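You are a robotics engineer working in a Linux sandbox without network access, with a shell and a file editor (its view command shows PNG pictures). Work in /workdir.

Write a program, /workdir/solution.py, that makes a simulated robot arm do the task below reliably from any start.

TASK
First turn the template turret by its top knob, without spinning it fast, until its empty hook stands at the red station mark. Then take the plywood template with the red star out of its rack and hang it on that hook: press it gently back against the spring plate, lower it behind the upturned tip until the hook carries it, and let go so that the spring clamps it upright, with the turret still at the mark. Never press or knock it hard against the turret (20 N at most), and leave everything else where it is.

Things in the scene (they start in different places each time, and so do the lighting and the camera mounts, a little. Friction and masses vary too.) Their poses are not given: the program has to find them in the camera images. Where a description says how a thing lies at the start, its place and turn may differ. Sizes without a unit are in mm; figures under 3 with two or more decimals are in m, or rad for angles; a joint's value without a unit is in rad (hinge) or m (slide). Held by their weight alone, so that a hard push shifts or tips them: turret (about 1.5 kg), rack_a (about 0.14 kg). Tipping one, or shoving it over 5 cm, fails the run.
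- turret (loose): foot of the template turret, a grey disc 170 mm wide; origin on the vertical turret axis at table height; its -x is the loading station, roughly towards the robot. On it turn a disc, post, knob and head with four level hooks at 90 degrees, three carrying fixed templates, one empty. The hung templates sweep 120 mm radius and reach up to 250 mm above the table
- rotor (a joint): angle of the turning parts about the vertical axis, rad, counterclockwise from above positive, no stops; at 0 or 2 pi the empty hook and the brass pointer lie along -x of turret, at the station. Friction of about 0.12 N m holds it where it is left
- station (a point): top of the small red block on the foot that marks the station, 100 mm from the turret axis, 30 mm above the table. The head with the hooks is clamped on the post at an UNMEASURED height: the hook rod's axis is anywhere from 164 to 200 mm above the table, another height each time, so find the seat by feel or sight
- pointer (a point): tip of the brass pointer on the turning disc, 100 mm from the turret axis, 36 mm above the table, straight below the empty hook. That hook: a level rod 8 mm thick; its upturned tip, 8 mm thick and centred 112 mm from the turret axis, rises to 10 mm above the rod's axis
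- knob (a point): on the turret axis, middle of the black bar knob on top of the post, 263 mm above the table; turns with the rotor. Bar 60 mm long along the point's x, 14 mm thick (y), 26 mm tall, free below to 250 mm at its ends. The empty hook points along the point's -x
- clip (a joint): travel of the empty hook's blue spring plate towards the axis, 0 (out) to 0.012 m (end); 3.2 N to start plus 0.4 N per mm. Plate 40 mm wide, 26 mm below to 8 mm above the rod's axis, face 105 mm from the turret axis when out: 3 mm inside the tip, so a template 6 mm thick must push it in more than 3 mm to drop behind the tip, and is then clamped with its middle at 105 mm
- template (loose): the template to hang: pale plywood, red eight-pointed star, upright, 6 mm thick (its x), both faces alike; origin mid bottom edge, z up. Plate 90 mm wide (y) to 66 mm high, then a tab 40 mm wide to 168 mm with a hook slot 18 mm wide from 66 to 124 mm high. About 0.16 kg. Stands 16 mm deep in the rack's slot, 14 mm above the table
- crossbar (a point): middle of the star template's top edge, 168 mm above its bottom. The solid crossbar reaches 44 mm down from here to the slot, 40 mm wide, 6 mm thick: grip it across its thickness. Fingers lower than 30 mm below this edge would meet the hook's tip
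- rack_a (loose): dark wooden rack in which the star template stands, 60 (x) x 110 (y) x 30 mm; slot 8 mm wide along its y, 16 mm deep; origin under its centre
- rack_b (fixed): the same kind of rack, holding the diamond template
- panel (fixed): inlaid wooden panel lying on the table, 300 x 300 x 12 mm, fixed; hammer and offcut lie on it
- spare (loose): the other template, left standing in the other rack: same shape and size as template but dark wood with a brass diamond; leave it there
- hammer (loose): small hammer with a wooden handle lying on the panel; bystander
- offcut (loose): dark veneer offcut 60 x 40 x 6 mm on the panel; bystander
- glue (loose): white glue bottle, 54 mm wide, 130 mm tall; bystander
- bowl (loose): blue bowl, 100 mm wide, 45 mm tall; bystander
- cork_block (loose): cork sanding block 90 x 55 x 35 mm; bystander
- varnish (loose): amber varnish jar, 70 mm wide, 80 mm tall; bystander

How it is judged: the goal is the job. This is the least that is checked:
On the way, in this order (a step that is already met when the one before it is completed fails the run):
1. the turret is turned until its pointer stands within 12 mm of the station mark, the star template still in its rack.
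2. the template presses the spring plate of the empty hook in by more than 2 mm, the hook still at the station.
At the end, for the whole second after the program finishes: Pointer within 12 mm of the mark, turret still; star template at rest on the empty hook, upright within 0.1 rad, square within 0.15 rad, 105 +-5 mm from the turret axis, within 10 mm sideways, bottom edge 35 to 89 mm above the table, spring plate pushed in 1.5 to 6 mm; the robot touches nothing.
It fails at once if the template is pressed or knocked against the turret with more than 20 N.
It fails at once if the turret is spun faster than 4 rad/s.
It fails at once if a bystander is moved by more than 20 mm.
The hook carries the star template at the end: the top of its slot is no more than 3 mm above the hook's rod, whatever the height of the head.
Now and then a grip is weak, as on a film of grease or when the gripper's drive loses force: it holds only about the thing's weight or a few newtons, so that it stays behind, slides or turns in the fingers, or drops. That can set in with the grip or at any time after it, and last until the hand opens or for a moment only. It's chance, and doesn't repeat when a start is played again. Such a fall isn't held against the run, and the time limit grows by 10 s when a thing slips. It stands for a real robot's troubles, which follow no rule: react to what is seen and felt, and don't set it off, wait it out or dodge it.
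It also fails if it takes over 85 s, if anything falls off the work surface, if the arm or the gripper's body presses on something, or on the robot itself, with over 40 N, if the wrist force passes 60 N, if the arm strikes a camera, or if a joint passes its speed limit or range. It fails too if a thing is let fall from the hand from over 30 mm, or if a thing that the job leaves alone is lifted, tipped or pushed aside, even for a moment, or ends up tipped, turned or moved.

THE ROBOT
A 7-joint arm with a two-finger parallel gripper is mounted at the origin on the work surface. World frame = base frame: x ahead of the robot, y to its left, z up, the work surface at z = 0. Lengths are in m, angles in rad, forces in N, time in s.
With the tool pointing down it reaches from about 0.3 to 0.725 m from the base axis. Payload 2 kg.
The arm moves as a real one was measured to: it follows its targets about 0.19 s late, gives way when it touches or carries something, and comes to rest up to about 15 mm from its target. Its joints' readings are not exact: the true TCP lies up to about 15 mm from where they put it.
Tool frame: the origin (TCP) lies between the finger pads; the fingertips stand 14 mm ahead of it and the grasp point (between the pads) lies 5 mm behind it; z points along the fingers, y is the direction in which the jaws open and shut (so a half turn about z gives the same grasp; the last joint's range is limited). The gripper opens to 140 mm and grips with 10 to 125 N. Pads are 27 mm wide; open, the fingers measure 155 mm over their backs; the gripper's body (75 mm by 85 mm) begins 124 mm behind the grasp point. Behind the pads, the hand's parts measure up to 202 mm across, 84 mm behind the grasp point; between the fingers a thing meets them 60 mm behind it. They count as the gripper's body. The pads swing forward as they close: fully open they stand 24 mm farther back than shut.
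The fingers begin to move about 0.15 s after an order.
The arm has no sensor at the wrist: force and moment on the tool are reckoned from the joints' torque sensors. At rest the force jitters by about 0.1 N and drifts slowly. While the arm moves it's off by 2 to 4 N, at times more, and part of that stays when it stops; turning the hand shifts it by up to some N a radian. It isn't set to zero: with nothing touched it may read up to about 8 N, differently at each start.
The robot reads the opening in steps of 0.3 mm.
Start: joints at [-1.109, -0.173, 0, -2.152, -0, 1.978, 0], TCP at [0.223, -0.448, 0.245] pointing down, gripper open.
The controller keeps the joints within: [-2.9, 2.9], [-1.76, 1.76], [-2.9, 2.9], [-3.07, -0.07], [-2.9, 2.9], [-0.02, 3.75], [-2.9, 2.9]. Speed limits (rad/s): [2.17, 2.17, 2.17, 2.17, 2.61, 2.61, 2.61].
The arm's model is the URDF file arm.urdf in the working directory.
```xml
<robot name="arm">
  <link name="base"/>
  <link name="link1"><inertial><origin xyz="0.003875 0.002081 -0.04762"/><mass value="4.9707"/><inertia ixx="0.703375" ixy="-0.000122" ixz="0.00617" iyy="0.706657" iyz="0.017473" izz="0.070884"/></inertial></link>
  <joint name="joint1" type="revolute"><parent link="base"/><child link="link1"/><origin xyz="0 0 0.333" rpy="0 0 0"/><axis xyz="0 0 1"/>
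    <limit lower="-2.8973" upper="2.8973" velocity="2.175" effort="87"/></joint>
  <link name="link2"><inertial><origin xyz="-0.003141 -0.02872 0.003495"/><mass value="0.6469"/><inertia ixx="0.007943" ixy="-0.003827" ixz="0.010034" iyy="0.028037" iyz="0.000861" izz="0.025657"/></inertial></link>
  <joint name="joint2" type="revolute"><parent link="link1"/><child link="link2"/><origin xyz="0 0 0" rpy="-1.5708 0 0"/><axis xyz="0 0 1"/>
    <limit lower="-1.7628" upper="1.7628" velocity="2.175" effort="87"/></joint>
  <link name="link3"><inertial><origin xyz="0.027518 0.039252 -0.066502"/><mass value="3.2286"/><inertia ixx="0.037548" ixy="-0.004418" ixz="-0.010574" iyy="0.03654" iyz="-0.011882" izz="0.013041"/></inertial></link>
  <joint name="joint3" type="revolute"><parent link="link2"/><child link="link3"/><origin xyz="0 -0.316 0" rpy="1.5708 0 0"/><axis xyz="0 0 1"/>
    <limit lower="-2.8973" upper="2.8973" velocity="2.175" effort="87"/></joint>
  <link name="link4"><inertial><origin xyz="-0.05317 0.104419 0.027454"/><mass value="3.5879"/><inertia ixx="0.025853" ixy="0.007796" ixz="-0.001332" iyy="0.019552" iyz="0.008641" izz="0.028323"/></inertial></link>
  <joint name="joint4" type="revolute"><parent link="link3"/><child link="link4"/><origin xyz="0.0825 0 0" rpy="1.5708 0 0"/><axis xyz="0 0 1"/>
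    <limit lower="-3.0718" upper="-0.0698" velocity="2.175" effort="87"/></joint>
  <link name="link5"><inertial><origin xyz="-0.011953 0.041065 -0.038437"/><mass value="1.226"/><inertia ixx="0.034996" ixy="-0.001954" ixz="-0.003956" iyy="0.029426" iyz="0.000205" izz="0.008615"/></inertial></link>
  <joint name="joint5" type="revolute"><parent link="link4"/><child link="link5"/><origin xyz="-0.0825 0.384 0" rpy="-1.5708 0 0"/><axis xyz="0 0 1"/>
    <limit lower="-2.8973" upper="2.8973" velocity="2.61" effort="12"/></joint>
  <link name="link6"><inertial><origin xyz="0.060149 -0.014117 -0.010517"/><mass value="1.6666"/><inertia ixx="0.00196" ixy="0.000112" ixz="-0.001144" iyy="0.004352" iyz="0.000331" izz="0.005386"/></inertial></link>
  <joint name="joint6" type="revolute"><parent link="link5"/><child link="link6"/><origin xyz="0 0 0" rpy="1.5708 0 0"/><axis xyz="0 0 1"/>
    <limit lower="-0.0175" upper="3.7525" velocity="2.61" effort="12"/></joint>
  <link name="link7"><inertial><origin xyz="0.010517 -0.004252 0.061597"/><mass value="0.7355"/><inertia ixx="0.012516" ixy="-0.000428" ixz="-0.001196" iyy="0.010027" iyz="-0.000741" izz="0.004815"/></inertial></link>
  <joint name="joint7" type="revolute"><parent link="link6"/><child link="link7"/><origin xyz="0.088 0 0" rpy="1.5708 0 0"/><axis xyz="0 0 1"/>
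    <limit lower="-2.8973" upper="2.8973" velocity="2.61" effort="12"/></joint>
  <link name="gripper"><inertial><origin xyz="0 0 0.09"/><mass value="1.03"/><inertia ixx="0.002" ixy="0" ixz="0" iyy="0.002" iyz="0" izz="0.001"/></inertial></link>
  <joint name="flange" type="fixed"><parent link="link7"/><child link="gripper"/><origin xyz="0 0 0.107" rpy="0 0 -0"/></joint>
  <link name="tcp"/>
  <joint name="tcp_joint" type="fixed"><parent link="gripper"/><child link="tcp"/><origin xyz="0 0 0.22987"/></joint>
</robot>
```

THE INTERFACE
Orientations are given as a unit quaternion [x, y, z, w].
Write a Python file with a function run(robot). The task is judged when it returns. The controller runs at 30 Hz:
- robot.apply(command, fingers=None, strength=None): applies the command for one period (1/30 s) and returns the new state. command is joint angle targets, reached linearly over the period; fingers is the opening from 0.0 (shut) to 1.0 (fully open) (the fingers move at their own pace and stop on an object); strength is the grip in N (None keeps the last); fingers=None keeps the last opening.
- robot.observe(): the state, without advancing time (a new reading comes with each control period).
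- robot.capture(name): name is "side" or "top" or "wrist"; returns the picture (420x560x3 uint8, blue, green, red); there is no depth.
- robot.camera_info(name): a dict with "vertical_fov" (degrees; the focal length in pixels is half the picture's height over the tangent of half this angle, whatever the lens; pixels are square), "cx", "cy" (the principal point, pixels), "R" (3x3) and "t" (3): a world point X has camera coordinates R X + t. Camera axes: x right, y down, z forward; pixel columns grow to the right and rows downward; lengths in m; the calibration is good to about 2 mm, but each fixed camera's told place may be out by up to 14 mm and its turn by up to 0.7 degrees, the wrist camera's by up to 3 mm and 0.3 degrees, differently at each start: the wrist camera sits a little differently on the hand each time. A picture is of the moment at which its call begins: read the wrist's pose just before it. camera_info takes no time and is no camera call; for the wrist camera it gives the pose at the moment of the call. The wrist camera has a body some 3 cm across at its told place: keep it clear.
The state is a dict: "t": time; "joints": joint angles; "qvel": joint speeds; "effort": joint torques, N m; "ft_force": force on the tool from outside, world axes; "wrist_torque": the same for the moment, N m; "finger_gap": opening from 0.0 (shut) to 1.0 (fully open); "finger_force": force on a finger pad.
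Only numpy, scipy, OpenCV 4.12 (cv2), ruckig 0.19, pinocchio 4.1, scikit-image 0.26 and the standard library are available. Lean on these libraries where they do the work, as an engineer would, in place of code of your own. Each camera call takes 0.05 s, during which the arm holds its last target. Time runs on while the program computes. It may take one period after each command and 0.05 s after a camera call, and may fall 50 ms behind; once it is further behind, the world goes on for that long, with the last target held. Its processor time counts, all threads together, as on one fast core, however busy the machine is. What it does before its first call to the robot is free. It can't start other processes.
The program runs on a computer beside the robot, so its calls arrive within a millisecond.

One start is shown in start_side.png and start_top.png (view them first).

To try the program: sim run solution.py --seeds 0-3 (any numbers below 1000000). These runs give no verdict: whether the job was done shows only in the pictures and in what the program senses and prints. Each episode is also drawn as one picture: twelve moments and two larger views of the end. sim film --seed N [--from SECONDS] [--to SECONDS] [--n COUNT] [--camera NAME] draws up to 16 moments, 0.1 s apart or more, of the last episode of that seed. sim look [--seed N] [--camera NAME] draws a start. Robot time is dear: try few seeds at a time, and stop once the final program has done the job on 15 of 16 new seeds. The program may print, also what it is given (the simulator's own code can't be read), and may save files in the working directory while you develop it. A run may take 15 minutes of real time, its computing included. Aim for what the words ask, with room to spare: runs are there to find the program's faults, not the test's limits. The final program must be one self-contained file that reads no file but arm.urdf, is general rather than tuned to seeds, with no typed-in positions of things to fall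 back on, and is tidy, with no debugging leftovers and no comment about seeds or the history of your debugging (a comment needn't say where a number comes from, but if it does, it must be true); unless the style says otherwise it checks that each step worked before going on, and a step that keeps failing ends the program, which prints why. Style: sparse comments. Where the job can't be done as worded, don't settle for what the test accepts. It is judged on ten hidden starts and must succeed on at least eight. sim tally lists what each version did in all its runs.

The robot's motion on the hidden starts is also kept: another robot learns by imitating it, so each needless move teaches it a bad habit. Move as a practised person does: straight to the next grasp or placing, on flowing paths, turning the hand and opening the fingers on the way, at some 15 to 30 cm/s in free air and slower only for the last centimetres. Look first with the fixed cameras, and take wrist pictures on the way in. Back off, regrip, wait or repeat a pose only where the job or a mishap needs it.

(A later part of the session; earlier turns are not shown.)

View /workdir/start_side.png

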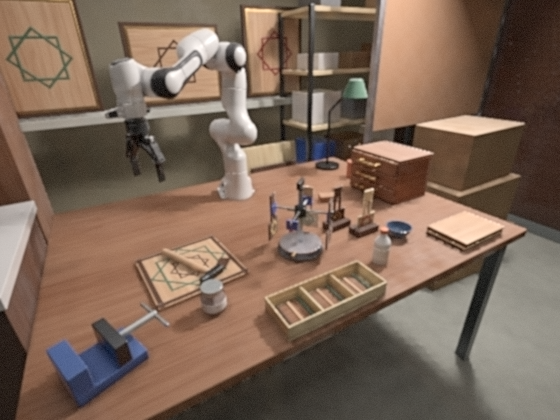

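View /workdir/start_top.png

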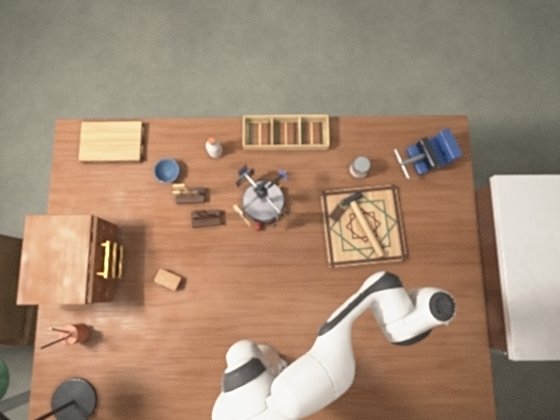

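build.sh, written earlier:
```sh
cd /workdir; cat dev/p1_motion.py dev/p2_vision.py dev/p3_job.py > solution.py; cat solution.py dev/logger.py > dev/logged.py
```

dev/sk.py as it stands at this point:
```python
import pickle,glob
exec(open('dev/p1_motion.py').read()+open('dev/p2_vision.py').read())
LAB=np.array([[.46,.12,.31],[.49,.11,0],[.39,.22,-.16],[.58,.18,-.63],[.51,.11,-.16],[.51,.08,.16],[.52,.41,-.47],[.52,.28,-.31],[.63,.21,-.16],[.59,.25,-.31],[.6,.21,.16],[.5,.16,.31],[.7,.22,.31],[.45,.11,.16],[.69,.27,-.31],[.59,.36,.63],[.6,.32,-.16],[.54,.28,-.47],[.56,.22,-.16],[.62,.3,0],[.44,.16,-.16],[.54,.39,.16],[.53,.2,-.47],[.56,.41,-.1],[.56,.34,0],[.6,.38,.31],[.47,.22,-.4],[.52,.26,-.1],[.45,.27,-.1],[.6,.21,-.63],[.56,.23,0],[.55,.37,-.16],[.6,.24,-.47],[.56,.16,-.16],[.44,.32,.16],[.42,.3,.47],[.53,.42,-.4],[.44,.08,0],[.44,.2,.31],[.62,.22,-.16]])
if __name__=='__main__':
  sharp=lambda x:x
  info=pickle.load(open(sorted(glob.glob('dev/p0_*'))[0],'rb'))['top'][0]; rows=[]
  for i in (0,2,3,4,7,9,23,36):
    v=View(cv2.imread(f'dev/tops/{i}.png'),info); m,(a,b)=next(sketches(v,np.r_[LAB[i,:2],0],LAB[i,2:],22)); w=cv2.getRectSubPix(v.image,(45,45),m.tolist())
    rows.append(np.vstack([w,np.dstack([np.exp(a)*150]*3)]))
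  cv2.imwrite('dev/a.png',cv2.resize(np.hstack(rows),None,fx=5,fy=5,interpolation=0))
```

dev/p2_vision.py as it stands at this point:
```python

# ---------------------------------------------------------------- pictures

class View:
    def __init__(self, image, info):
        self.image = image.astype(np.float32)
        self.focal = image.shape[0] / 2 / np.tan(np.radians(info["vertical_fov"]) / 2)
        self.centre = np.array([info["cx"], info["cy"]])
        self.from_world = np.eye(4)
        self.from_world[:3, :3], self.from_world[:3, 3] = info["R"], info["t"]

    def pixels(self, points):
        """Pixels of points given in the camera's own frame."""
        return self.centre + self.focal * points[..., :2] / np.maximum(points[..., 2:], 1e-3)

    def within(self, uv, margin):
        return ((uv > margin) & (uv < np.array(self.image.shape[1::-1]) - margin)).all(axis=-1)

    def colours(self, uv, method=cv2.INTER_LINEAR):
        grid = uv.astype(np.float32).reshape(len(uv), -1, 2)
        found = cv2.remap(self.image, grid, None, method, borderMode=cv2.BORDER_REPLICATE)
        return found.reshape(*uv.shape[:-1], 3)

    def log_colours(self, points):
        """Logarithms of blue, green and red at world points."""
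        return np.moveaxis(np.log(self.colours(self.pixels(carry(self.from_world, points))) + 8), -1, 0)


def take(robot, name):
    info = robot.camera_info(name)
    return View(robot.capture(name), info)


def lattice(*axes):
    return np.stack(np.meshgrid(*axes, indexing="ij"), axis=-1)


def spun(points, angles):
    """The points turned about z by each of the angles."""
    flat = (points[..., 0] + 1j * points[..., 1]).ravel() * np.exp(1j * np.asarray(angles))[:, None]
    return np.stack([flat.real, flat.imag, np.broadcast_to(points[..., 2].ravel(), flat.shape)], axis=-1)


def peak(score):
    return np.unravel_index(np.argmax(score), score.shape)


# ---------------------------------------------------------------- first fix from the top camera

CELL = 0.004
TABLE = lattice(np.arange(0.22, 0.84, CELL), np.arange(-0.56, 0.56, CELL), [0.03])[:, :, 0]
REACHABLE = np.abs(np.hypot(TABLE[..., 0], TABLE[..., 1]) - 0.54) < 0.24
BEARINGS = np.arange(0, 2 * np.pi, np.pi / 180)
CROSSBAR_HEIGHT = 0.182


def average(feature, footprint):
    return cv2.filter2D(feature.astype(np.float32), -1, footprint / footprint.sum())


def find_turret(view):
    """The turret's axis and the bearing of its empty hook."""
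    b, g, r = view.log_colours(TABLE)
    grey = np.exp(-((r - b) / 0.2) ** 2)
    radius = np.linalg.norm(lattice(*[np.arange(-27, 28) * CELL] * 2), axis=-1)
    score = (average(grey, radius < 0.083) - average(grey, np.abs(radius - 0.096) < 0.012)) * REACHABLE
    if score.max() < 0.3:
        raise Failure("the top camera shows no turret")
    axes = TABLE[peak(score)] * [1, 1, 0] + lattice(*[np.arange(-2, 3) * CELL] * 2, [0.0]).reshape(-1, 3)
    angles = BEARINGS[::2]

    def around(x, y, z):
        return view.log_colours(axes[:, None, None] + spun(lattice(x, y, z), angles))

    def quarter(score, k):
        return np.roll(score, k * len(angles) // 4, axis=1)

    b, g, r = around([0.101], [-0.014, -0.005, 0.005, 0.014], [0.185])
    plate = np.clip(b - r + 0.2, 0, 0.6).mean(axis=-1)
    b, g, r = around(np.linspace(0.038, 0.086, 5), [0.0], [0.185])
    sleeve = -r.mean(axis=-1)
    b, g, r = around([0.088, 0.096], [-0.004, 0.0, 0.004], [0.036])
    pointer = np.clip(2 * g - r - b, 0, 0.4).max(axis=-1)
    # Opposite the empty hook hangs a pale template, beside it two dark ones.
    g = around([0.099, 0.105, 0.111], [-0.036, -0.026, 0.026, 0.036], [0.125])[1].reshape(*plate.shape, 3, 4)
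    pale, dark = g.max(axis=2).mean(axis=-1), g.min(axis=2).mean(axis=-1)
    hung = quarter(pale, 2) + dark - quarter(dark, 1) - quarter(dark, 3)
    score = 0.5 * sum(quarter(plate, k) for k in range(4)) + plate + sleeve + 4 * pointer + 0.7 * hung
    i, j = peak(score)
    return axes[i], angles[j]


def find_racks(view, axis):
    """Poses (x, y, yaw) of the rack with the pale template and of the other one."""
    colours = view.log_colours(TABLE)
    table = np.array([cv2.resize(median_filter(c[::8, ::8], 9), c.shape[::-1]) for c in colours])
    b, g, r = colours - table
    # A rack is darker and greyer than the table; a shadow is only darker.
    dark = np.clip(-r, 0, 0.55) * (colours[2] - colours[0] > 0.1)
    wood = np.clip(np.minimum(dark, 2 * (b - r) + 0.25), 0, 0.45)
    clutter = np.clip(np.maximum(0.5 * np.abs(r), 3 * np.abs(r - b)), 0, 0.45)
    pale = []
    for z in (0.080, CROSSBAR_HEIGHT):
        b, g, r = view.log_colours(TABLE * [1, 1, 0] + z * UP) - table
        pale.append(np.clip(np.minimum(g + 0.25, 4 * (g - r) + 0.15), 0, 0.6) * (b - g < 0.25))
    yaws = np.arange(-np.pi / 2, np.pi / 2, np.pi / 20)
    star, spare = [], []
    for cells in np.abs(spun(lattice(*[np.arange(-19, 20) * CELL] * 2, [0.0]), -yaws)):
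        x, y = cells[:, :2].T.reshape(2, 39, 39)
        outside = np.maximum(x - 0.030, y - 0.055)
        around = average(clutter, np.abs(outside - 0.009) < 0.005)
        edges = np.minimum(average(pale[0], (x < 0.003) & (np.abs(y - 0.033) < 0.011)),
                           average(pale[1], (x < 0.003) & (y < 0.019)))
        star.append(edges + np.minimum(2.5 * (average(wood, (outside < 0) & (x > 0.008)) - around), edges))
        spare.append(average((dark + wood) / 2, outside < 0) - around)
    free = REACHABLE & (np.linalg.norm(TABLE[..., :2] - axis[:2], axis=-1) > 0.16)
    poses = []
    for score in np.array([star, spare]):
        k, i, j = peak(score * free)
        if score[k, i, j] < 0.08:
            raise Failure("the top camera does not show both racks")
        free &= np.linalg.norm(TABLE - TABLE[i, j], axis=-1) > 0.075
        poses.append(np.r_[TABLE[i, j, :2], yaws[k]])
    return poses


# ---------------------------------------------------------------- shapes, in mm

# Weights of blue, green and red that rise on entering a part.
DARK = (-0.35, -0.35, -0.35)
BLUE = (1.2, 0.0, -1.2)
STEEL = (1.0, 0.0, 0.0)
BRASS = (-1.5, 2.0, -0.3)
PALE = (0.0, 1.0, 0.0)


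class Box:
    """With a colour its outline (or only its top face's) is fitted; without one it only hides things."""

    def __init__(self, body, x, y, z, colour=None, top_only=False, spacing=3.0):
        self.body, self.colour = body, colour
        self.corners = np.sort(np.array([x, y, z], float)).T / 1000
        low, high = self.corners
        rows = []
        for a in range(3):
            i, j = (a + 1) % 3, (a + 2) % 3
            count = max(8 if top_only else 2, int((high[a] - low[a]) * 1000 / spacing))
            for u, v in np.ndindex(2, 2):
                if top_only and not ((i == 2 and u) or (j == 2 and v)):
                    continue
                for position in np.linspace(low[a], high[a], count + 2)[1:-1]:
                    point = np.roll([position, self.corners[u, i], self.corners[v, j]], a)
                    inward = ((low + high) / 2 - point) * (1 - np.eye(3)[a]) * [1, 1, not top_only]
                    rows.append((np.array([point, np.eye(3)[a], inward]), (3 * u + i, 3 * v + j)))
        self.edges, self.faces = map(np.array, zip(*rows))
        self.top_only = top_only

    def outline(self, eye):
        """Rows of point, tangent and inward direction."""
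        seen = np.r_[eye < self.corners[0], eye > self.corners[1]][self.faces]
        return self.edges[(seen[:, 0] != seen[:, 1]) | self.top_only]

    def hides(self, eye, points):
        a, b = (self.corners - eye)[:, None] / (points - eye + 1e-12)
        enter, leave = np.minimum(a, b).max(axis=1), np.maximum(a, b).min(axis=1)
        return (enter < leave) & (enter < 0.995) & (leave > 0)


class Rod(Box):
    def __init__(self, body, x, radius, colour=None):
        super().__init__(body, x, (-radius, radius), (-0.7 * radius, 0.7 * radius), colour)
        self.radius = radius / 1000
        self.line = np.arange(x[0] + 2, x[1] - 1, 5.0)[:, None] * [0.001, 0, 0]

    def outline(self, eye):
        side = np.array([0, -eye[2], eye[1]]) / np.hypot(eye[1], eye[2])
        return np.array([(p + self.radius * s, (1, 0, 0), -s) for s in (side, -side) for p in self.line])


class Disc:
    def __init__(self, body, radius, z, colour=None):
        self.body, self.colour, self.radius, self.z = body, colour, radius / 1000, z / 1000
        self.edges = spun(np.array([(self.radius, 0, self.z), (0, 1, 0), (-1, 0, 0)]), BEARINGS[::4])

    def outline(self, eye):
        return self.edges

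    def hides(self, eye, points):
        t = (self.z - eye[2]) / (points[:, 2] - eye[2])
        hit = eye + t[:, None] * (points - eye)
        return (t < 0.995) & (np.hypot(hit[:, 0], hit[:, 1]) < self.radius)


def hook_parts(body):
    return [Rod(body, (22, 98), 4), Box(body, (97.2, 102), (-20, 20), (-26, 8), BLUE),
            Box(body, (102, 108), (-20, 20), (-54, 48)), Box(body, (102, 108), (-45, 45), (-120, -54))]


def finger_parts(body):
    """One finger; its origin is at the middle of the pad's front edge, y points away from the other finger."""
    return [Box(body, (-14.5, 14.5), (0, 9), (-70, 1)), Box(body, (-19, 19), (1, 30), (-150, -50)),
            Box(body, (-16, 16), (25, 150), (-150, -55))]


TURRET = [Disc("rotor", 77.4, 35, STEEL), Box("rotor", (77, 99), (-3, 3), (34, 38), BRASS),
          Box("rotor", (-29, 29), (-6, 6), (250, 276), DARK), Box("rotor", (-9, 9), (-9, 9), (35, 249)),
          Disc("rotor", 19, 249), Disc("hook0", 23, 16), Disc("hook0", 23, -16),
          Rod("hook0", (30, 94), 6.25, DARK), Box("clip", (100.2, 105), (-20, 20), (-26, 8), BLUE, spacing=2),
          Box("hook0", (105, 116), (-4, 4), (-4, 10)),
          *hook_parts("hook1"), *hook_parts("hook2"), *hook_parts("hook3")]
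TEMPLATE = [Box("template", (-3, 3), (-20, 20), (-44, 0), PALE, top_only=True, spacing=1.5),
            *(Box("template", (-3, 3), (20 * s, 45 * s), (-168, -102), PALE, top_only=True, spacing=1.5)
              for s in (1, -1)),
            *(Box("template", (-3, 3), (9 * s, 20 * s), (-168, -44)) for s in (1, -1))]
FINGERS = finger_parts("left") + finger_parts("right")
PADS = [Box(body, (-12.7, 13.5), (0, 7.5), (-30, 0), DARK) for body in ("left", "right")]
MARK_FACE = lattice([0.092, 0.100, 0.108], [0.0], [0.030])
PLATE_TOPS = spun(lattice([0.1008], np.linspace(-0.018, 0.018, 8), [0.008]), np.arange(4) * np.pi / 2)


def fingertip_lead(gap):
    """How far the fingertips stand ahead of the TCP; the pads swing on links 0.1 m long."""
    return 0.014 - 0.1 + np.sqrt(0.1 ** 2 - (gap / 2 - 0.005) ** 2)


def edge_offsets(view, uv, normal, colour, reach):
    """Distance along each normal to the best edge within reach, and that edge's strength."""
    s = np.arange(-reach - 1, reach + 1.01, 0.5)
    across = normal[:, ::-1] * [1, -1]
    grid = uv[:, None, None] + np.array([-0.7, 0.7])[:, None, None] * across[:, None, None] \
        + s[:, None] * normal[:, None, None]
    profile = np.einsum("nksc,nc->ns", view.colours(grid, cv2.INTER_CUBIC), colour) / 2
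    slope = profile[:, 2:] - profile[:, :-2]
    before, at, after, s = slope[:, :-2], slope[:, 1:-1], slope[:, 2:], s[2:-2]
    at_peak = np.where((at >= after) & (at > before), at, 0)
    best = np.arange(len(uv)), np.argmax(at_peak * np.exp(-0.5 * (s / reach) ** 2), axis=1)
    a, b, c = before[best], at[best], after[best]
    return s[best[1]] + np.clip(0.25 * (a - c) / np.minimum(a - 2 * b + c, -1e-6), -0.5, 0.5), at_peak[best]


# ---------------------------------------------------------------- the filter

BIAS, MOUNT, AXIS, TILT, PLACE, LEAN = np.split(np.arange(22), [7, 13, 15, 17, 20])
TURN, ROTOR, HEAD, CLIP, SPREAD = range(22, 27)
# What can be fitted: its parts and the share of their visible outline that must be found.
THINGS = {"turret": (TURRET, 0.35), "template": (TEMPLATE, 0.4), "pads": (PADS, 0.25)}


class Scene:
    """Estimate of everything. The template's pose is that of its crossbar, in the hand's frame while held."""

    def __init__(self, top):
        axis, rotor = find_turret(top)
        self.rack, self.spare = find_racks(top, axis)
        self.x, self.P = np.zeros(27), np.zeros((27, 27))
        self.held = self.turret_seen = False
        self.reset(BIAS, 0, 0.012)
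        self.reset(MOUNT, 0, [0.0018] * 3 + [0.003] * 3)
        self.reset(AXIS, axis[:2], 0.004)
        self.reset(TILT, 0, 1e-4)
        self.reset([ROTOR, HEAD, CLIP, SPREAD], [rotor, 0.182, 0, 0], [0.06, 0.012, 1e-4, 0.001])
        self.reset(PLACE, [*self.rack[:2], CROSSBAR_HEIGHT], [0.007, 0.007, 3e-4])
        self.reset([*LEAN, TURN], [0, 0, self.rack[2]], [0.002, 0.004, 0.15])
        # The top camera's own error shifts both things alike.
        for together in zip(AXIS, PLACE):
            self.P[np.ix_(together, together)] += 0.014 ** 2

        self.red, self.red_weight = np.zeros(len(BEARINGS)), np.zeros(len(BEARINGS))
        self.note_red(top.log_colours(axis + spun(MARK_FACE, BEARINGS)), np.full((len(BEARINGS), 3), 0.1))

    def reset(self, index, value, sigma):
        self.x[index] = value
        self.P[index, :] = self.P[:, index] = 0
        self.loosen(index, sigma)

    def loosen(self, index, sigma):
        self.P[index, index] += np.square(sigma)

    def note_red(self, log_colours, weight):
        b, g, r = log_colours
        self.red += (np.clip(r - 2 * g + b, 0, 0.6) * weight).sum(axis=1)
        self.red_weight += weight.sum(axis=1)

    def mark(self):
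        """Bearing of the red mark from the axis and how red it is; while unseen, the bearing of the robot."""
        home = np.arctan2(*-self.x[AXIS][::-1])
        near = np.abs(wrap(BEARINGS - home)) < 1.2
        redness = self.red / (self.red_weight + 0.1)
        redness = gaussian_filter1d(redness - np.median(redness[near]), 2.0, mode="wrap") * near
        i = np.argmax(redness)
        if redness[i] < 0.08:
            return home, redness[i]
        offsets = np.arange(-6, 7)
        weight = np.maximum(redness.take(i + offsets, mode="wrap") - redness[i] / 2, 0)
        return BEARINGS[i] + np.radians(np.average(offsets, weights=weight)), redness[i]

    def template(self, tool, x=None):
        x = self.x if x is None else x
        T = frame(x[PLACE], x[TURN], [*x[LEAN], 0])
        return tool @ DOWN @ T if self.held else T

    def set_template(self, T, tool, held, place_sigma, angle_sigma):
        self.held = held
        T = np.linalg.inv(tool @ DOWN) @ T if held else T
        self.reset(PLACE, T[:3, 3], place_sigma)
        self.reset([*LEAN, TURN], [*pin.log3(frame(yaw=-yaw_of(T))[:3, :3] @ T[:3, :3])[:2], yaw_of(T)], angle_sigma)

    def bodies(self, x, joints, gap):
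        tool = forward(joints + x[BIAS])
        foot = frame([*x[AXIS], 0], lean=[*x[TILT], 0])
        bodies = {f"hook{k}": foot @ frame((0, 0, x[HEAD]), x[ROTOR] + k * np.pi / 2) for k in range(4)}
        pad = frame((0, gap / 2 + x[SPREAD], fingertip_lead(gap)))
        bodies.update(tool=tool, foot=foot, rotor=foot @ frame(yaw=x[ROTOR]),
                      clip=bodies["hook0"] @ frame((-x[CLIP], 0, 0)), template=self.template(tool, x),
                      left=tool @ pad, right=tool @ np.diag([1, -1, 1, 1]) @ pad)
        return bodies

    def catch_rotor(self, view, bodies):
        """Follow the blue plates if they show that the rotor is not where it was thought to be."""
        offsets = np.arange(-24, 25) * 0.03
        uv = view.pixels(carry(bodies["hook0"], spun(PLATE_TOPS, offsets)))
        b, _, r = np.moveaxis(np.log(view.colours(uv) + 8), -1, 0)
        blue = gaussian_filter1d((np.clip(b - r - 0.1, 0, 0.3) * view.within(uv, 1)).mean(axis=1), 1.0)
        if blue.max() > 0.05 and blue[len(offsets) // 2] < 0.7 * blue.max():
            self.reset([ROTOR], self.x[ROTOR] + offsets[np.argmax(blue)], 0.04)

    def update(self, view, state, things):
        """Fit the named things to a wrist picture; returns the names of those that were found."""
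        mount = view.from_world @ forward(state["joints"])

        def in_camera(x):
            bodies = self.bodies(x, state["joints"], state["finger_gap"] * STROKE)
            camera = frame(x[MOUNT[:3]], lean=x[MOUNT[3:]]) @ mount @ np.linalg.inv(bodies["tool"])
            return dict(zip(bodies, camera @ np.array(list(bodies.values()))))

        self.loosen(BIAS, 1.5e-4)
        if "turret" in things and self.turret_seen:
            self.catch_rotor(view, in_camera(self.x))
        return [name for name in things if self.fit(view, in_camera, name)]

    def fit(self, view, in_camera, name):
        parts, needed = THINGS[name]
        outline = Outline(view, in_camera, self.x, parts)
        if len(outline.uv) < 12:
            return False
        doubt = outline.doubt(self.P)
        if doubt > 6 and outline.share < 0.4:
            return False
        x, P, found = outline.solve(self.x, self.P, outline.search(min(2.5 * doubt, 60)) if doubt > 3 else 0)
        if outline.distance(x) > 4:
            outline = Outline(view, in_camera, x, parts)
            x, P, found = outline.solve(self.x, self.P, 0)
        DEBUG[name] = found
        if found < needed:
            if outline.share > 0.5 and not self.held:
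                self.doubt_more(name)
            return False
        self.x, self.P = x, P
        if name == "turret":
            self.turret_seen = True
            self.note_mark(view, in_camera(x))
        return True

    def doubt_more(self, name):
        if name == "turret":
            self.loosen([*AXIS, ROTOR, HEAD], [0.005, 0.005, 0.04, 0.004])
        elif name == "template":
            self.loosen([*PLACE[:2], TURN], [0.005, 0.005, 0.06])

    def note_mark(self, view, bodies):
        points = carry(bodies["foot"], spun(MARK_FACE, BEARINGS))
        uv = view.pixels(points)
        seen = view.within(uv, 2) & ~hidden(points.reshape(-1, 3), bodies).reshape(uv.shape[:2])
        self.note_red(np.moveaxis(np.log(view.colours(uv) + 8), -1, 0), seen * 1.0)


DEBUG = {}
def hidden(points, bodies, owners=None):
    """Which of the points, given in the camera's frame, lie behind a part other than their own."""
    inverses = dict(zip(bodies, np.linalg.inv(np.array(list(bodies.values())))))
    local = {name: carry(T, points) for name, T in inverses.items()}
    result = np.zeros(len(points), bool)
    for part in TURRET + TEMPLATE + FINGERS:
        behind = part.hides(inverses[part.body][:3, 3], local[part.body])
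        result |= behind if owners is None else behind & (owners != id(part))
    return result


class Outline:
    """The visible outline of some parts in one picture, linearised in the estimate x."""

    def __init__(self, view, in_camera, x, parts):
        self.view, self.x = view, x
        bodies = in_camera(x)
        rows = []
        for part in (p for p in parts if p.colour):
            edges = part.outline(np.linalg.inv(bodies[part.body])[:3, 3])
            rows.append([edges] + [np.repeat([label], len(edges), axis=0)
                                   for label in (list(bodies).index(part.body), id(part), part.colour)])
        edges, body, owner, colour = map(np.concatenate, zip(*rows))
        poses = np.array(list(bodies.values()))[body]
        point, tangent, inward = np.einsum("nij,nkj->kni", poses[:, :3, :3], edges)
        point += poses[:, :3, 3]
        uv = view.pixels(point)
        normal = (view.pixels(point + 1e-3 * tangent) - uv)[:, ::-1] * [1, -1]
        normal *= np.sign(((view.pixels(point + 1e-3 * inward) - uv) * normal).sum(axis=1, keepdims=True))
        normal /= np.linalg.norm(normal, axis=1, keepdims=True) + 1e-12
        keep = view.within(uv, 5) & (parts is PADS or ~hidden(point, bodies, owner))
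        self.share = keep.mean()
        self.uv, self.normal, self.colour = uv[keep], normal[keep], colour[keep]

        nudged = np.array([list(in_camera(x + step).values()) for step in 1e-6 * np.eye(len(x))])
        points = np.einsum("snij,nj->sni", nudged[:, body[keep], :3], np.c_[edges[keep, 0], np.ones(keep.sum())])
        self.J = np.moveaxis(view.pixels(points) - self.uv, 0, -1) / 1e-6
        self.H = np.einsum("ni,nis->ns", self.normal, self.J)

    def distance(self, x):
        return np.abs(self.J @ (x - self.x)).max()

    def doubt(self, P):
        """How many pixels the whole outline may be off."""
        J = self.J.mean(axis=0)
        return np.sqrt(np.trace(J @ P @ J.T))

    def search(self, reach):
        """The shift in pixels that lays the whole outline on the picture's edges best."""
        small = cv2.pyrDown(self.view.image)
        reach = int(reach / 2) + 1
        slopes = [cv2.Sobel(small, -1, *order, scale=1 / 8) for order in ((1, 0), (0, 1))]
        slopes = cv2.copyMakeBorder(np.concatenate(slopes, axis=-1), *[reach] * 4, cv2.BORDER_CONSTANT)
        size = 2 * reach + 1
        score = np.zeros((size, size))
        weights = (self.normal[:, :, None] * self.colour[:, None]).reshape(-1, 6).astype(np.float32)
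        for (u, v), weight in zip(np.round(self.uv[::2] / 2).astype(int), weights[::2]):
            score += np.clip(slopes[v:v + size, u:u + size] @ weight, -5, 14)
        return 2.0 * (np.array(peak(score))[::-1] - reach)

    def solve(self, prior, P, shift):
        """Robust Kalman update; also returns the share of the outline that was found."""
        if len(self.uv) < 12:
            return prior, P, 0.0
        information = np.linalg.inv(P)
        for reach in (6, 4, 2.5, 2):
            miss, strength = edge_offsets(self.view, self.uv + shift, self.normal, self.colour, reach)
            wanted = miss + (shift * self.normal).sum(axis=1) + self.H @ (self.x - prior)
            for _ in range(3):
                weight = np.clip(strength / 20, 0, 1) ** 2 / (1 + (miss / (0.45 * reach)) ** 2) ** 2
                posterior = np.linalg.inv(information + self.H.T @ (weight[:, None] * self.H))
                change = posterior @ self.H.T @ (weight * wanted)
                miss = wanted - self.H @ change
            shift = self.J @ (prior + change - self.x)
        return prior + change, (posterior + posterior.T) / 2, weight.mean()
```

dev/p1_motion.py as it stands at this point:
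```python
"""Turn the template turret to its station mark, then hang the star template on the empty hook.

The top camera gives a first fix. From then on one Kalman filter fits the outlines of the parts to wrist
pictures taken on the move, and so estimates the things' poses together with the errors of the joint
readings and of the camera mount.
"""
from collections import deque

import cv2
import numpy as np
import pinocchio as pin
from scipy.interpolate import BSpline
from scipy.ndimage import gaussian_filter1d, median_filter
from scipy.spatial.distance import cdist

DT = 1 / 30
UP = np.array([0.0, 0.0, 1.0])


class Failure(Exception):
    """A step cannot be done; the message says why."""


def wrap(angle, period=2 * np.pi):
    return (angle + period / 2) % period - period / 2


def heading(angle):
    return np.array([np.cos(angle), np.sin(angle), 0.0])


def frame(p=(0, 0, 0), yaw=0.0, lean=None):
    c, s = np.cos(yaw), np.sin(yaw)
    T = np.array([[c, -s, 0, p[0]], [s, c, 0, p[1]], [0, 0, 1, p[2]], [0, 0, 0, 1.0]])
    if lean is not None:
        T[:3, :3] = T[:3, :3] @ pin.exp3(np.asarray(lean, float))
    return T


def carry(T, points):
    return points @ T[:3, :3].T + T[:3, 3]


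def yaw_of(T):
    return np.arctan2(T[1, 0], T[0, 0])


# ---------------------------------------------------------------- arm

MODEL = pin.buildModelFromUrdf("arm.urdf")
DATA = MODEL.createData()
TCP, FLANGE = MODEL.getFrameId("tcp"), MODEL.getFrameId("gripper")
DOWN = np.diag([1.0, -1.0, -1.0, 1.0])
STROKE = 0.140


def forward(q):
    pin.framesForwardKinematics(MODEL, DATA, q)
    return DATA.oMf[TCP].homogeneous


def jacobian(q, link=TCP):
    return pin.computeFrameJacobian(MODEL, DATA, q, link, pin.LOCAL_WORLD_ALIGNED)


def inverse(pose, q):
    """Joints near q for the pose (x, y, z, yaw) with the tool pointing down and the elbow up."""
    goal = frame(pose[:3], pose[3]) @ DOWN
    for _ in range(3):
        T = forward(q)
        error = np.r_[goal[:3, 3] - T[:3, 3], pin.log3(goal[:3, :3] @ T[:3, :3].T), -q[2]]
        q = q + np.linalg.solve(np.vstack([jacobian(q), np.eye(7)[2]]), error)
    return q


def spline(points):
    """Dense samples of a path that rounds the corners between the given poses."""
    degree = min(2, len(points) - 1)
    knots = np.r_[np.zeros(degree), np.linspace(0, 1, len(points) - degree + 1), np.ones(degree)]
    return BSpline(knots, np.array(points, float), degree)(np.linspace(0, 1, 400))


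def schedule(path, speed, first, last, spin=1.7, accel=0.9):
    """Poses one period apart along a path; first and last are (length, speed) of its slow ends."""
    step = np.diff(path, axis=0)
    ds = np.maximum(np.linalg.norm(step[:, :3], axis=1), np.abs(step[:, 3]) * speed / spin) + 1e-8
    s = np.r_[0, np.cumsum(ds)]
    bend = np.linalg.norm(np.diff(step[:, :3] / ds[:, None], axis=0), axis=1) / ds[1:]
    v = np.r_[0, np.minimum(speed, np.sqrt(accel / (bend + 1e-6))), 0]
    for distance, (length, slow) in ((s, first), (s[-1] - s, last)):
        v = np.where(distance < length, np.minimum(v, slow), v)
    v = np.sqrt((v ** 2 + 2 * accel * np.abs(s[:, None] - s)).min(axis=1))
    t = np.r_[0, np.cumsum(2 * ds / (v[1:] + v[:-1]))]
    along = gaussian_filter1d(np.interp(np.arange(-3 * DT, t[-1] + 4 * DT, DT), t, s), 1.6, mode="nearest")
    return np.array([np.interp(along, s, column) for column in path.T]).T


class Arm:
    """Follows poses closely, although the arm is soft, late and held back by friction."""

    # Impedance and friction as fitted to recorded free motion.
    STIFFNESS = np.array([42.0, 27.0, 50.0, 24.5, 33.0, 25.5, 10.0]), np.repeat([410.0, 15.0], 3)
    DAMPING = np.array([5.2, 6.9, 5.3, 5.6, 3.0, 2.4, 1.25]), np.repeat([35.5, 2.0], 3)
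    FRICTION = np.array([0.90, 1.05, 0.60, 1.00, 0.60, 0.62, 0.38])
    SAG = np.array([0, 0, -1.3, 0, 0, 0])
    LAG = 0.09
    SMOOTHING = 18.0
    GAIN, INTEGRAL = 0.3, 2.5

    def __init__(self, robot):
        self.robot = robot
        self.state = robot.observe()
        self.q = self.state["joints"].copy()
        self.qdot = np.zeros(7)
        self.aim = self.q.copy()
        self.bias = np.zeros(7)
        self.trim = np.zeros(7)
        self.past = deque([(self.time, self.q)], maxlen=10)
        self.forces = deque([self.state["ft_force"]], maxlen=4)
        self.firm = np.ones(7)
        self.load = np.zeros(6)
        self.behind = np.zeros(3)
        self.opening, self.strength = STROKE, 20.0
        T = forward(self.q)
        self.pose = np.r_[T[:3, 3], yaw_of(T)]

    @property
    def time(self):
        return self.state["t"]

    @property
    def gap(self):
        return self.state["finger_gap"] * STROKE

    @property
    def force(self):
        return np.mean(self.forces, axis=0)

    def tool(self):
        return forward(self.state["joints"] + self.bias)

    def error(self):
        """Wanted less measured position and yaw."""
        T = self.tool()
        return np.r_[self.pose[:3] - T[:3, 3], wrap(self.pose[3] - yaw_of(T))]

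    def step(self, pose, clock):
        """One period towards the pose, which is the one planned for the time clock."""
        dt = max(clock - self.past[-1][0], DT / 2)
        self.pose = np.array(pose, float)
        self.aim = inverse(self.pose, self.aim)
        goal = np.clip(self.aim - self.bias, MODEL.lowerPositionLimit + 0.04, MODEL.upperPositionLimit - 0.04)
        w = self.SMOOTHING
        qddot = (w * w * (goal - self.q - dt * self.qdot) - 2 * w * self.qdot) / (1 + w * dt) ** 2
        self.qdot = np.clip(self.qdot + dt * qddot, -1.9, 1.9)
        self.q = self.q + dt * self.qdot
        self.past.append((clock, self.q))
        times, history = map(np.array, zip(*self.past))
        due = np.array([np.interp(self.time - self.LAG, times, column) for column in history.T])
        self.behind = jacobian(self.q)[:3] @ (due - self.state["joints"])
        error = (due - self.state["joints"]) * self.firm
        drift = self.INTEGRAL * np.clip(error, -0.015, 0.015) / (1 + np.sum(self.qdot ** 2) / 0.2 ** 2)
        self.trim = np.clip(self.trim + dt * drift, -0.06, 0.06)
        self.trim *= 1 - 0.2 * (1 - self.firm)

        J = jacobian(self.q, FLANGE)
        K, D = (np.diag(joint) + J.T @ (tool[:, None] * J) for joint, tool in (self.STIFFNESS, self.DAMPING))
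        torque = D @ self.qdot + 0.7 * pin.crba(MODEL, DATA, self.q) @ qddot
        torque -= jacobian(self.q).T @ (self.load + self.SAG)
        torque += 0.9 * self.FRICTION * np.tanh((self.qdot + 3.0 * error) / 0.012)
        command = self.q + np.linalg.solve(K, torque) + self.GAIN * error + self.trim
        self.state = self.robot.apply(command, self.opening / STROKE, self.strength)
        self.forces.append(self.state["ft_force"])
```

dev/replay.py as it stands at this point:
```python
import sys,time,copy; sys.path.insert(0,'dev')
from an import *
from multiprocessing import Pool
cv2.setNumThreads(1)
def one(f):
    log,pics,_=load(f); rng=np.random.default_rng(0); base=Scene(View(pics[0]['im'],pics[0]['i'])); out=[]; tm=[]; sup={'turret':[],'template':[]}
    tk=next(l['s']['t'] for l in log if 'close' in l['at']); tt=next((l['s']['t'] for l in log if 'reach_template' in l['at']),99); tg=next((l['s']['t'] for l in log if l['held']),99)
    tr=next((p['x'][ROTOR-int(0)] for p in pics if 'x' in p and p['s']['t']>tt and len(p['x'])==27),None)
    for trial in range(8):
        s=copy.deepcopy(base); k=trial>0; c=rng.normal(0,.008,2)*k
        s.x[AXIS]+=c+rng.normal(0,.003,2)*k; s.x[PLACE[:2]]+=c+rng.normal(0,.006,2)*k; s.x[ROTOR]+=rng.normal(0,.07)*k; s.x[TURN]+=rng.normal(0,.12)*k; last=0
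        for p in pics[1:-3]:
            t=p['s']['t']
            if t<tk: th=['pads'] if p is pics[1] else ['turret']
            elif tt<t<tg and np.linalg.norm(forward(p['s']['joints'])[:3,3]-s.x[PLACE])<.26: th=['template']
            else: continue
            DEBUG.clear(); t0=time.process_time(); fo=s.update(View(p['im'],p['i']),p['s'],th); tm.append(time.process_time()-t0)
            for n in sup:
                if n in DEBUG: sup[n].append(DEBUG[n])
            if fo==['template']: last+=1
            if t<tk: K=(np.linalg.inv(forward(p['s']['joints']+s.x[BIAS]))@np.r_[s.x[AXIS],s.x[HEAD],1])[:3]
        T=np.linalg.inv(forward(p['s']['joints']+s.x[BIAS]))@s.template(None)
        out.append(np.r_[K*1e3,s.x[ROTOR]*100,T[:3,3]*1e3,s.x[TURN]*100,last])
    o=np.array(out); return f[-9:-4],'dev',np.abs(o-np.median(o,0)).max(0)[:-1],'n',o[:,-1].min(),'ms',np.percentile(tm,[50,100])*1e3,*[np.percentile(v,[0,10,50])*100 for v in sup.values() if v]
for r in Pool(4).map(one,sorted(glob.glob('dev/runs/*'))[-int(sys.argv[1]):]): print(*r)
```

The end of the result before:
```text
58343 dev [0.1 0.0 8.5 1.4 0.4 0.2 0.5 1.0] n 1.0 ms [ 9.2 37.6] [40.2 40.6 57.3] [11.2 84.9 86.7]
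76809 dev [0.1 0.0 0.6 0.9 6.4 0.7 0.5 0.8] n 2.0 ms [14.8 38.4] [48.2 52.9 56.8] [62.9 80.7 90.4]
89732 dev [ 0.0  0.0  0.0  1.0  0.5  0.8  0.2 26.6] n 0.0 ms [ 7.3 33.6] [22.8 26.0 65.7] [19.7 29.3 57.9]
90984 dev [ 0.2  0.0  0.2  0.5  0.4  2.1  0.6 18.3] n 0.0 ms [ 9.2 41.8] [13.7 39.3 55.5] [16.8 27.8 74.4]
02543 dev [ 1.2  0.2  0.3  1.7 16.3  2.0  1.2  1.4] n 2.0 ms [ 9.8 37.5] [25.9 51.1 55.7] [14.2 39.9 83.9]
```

```bash
cd /workdir; python - <<'E'
s=open('dev/p2_vision.py').read()
s=s.replace('''THINGS = {"turret": (TURRET, 0.35), "template": (TEMPLATE, 0.4), "pads": (PADS, 0.25)}''','''THINGS = {"turret": (TURRET, 0.35), "template": (TEMPLATE, 0.45), "pads": (PADS, 0.25)}''')
s=s.replace('''        x, P, found = outline.solve(self.x, self.P, outline.search(min(2.5 * doubt, 60)) if doubt > 3 else 0)
''','''        shift = 0
        if doubt > 3:
            index, step = (HEAD, 0.012) if name == "turret" else (TURN, 0.1)
            count = int(1.5 * np.sqrt(self.P[index, index]) / step + 0.9 * (name != "turret"))
            shift = outline.search(min(2.5 * doubt, 60), index, step * np.arange(-count, count + 1))
        x, P, found = outline.solve(self.x, self.P, shift)
''')
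a=s.index("    def search(self"); b=s.index("    def solve(")
s=s[:a]+'''    def search(self, reach, index, changes):
        """Pixel shifts that lay the outline on the picture best, also trying the changes to one unknown."""
        small = cv2.pyrDown(self.view.image)
        reach = int(reach / 2) + 1
        size, border = 2 * reach + 1, reach + 12
        slopes = [cv2.Sobel(small, -1, *order, scale=1 / 8) for order in ((1, 0), (0, 1))]
        slopes = cv2.copyMakeBorder(np.concatenate(slopes, axis=-1), *[border] * 4, cv2.BORDER_CONSTANT)
        weights = (self.normal[:, :, None] * self.colour[:, None]).reshape(-1, 6).astype(np.float32)
        moves = np.clip(np.multiply.outer(changes, self.J[..., index]), -20, 20)
        scores = np.zeros((len(changes), size, size))
        for score, corners in zip(scores, np.round((self.uv + moves) / 2).astype(int) + border - reach):
            for (u, v), weight in zip(corners[::2], weights[::2]):
                score += np.clip(slopes[v:v + size, u:u + size] @ weight, -5, 14)
        k, v, u = peak(scores)
        return moves[k] + 2.0 * (np.array([u, v]) - reach)

'''+s[b:]
s=s.replace('''        self.x, self.P = x, P
        if name == "turret":
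            self.turret_seen = True
            self.note_mark(view, in_camera(x))
''','''        self.x, self.P = x, P
        self.fits[name] += 1
        if self.fits[name] < 3:
            # An early fit from afar must not keep a better one from being found.
            self.doubt_more(name)
        if name == "turret":
            self.note_mark(view, in_camera(x))
''')
s=s.replace("self.held = self.turret_seen = False","self.held, self.fits = False, Counter()").replace("self.turret_seen:",'self.fits["turret"]:')
s=s.replace("[0.005, 0.005, 0.04, 0.004]","[0.005, 0.005, 0.04, 0.008]").replace("[0.005, 0.005, 0.06]","[0.005, 0.005, 0.08]")
open('dev/p2_vision.py','w').write(s)
s=open('dev/p1_motion.py').read()
s=s.replace("import deque","import Counter, deque")
open('dev/p1_motion.py','w').write(s)
s=open('dev/replay.py').read()
s=s.replace("last+=1","last+=1; pl=p").replace("T=np.linalg.inv(forward(p[","T=np.linalg.inv(forward(pl[").replace("last=0","last=0; pl=pics[1]")
open('dev/replay.py','w').write(s)
E
sh dev/build.sh; python dev/replay.py 5
```

```text
58343 dev [0.0 0.0 0.2 1.4 0.1 0.0 0.2 1.4] n 2.0 ms [10.9 36.9] [69.1 69.4 70.8] [86.8 86.8 87.8]
76809 dev [0.1 0.1 0.2 1.3 0.1 0.0 0.3 1.3] n 2.0 ms [14.7 59.7] [52.6 53.9 57.3] [90.0 90.0 90.6]
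89732 dev [0.0 0.0 0.0 1.3 0.0 0.0 0.1 0.9] n 5.0 ms [10.7 32.2] [22.8 25.8 66.1] [56.2 58.7 64.7]
90984 dev [0.0 0.1 0.3 0.8 0.1 0.1 0.7 0.7] n 3.0 ms [10.1 38.5] [13.7 44.3 55.5] [73.4 73.6 80.3]
02543 dev [0.2 0.1 0.7 2.8 0.1 0.1 0.3 2.9] n 2.0 ms [14.0 39.3] [25.9 51.2 58.2] [36.4 37.1 84.6]
```

```bash
cd /workdir; sed -i 's/(TEMPLATE, 0.45)/(TEMPLATE, 0.42)/' dev/p2_vision.py; sh dev/build.sh; sim run dev/logged.py --seeds 3,5,6,7,9,10,12,15 | grep -v drawn; python dev/sm.py 8
```

View /workdir/dev/b.png

```text
seed 3: ran (15.64 s, 0.21 s of it while the program computed)
  peaks (forces smoothed over 0.04 s; joint_speed as a share of its limit): {'wrist_N': 7.94, 'joint_speed': 0.61}
  printed:
    done: the star template hangs on the hook at the mark
    dev/runs/1799223374952.pkl t=14.2
seed 5: ran (14.77 s, 0.18 s of it while the program computed)
  peaks (forces smoothed over 0.04 s; joint_speed as a share of its limit): {'wrist_N': 7.83, 'joint_speed': 0.61}
  printed:
    done: the star template hangs on the hook at the mark
    dev/runs/1799223374820.pkl t=13.3
seed 6: ran (17.26 s, 0.29 s of it while the program computed)
  peaks (forces smoothed over 0.04 s; joint_speed as a share of its limit): {'wrist_N': 7.93, 'joint_speed': 0.6}
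  printed:
    done: the star template hangs on the hook at the mark
    dev/runs/1799223381502.pkl t=15.8
seed 7: ran (18.84 s, 0.21 s of it while the program computed)
  peaks (forces smoothed over 0.04 s; joint_speed as a share of its limit): {'wrist_N': 10.14, 'joint_speed': 0.61}
  printed:
    the grip has gone weak: taking the template again
    done: the star template hangs on the hook at the mark
    dev/runs/1799223385876.pkl t=17.4
seed 9: ran (17.26 s, 0.23 s of it while the program computed)
  peaks (forces smoothed over 0.04 s; joint_speed as a share of its limit): {'wrist_N': 7.84, 'joint_speed': 0.61}
  printed:
    done: the star template hangs on the hook at the mark
    dev/runs/1799223428983.pkl t=15.8
seed 10: ran (16.42 s, 0.18 s of it while the program computed)
  peaks (forces smoothed over 0.04 s; joint_speed as a share of its limit): {'wrist_N': 8.15, 'joint_speed': 0.61}
  printed:
    done: the star template hangs on the hook at the mark
    dev/runs/1799223412189.pkl t=15.0
seed 12: ran (16.67 s, 0.27 s of it while the program computed)
  peaks (forces smoothed over 0.04 s; joint_speed as a share of its limit): {'wrist_N': 11.11, 'joint_speed': 0.61}
  printed:
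    done: the star template hangs on the hook at the mark
    dev/runs/1799223417463.pkl t=15.2
seed 15: ran (18.06 s, 0.23 s of it while the program computed)
  peaks (forces smoothed over 0.04 s; joint_speed as a share of its limit): {'wrist_N': 9.19, 'joint_speed': 0.62}
  printed:
    done: the star template hangs on the hook at the mark
    dev/runs/1799223438478.pkl t=16.6
8 run
74820 T13.3 lock 1.5 turn -1.24 q7 -0.0..1.5 tilt 2 lat 2.1 rmin 103.2 zseat 37.3 depth 10.4 piv 24 h 179 end [105.3  -0.3   0.7] lean [26.0 12.0] clip 2.7 mark -0.041 sup [6.1 7.7]
74952 T14.2 lock 1.8 turn -1.39 q7 -0.1..2.6 tilt 2 lat 3.4 rmin 102.3 zseat 37.5 depth 9.1 piv 7 h 181 end [105.2   0.7   1.5] lean [34.0 11.0] clip 2.7 mark -0.033 sup [5.2 7.5]
81502 T15.8 lock 2.5 turn 1.14 q7 -1.7..0.0 tilt 1 lat 2.1 rmin 102.7 zseat 38.0 depth 9.4 piv -3 h 188 end [105.3  -0.4  -0.3] lean [-1.0 11.0] clip 3.3 mark -0.011 sup [5.6 8.4]
85876 T17.4 lock 2.2 turn -2.30 q7 -0.6..2.3 tilt 3 lat 5.6 rmin 102.4 zseat 38.0 depth 11.5 piv 29 h 197 end [105.1  -0.7   1.4] lean [39.0 16.0] clip 2.8 mark -0.046 sup [6.5 7.6]
12189 T14.9 lock 1.8 turn -3.13 q7 -1.5..1.7 tilt 3 lat 3.2 rmin 102.6 zseat 37.5 depth 9.1 piv 32 h 170 end [105.2   0.1  -2.3] lean [46.0 10.0] clip 2.8 mark -0.033 sup [6.4 7.1]
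17463 T15.2 lock 1.9 turn -2.45 q7 -0.9..1.7 tilt 6 lat 1.5 rmin 102.6 zseat 37.5 depth 11.9 piv 19 h 175 end [104.9  -1.1   1.9] lean [25.0 15.0] clip 2.9 mark -0.026 sup [5.9 5.8]
28983 T15.8 lock 1.8 turn 2.32 q7 -2.1..0.3 tilt 3 lat 3.6 rmin 102.1 zseat 37.3 depth 9.3 piv -11 h 198 end [104.9  -0.6  -1.1] lean [-7.0  1.0] clip 2.9 mark 0.037 sup [5.2 6.9]
38478 T16.6 lock 2.1 turn 2.95 q7 -1.6..1.5 tilt 4 lat 1.0 rmin 102.4 zseat 36.4 depth 7.4 piv -15 h 170 end [105.1   0.2  -2.7] lean [-33.0  -5.0] clip 2.8 mark 0.007 sup [5.4 6.0]
```

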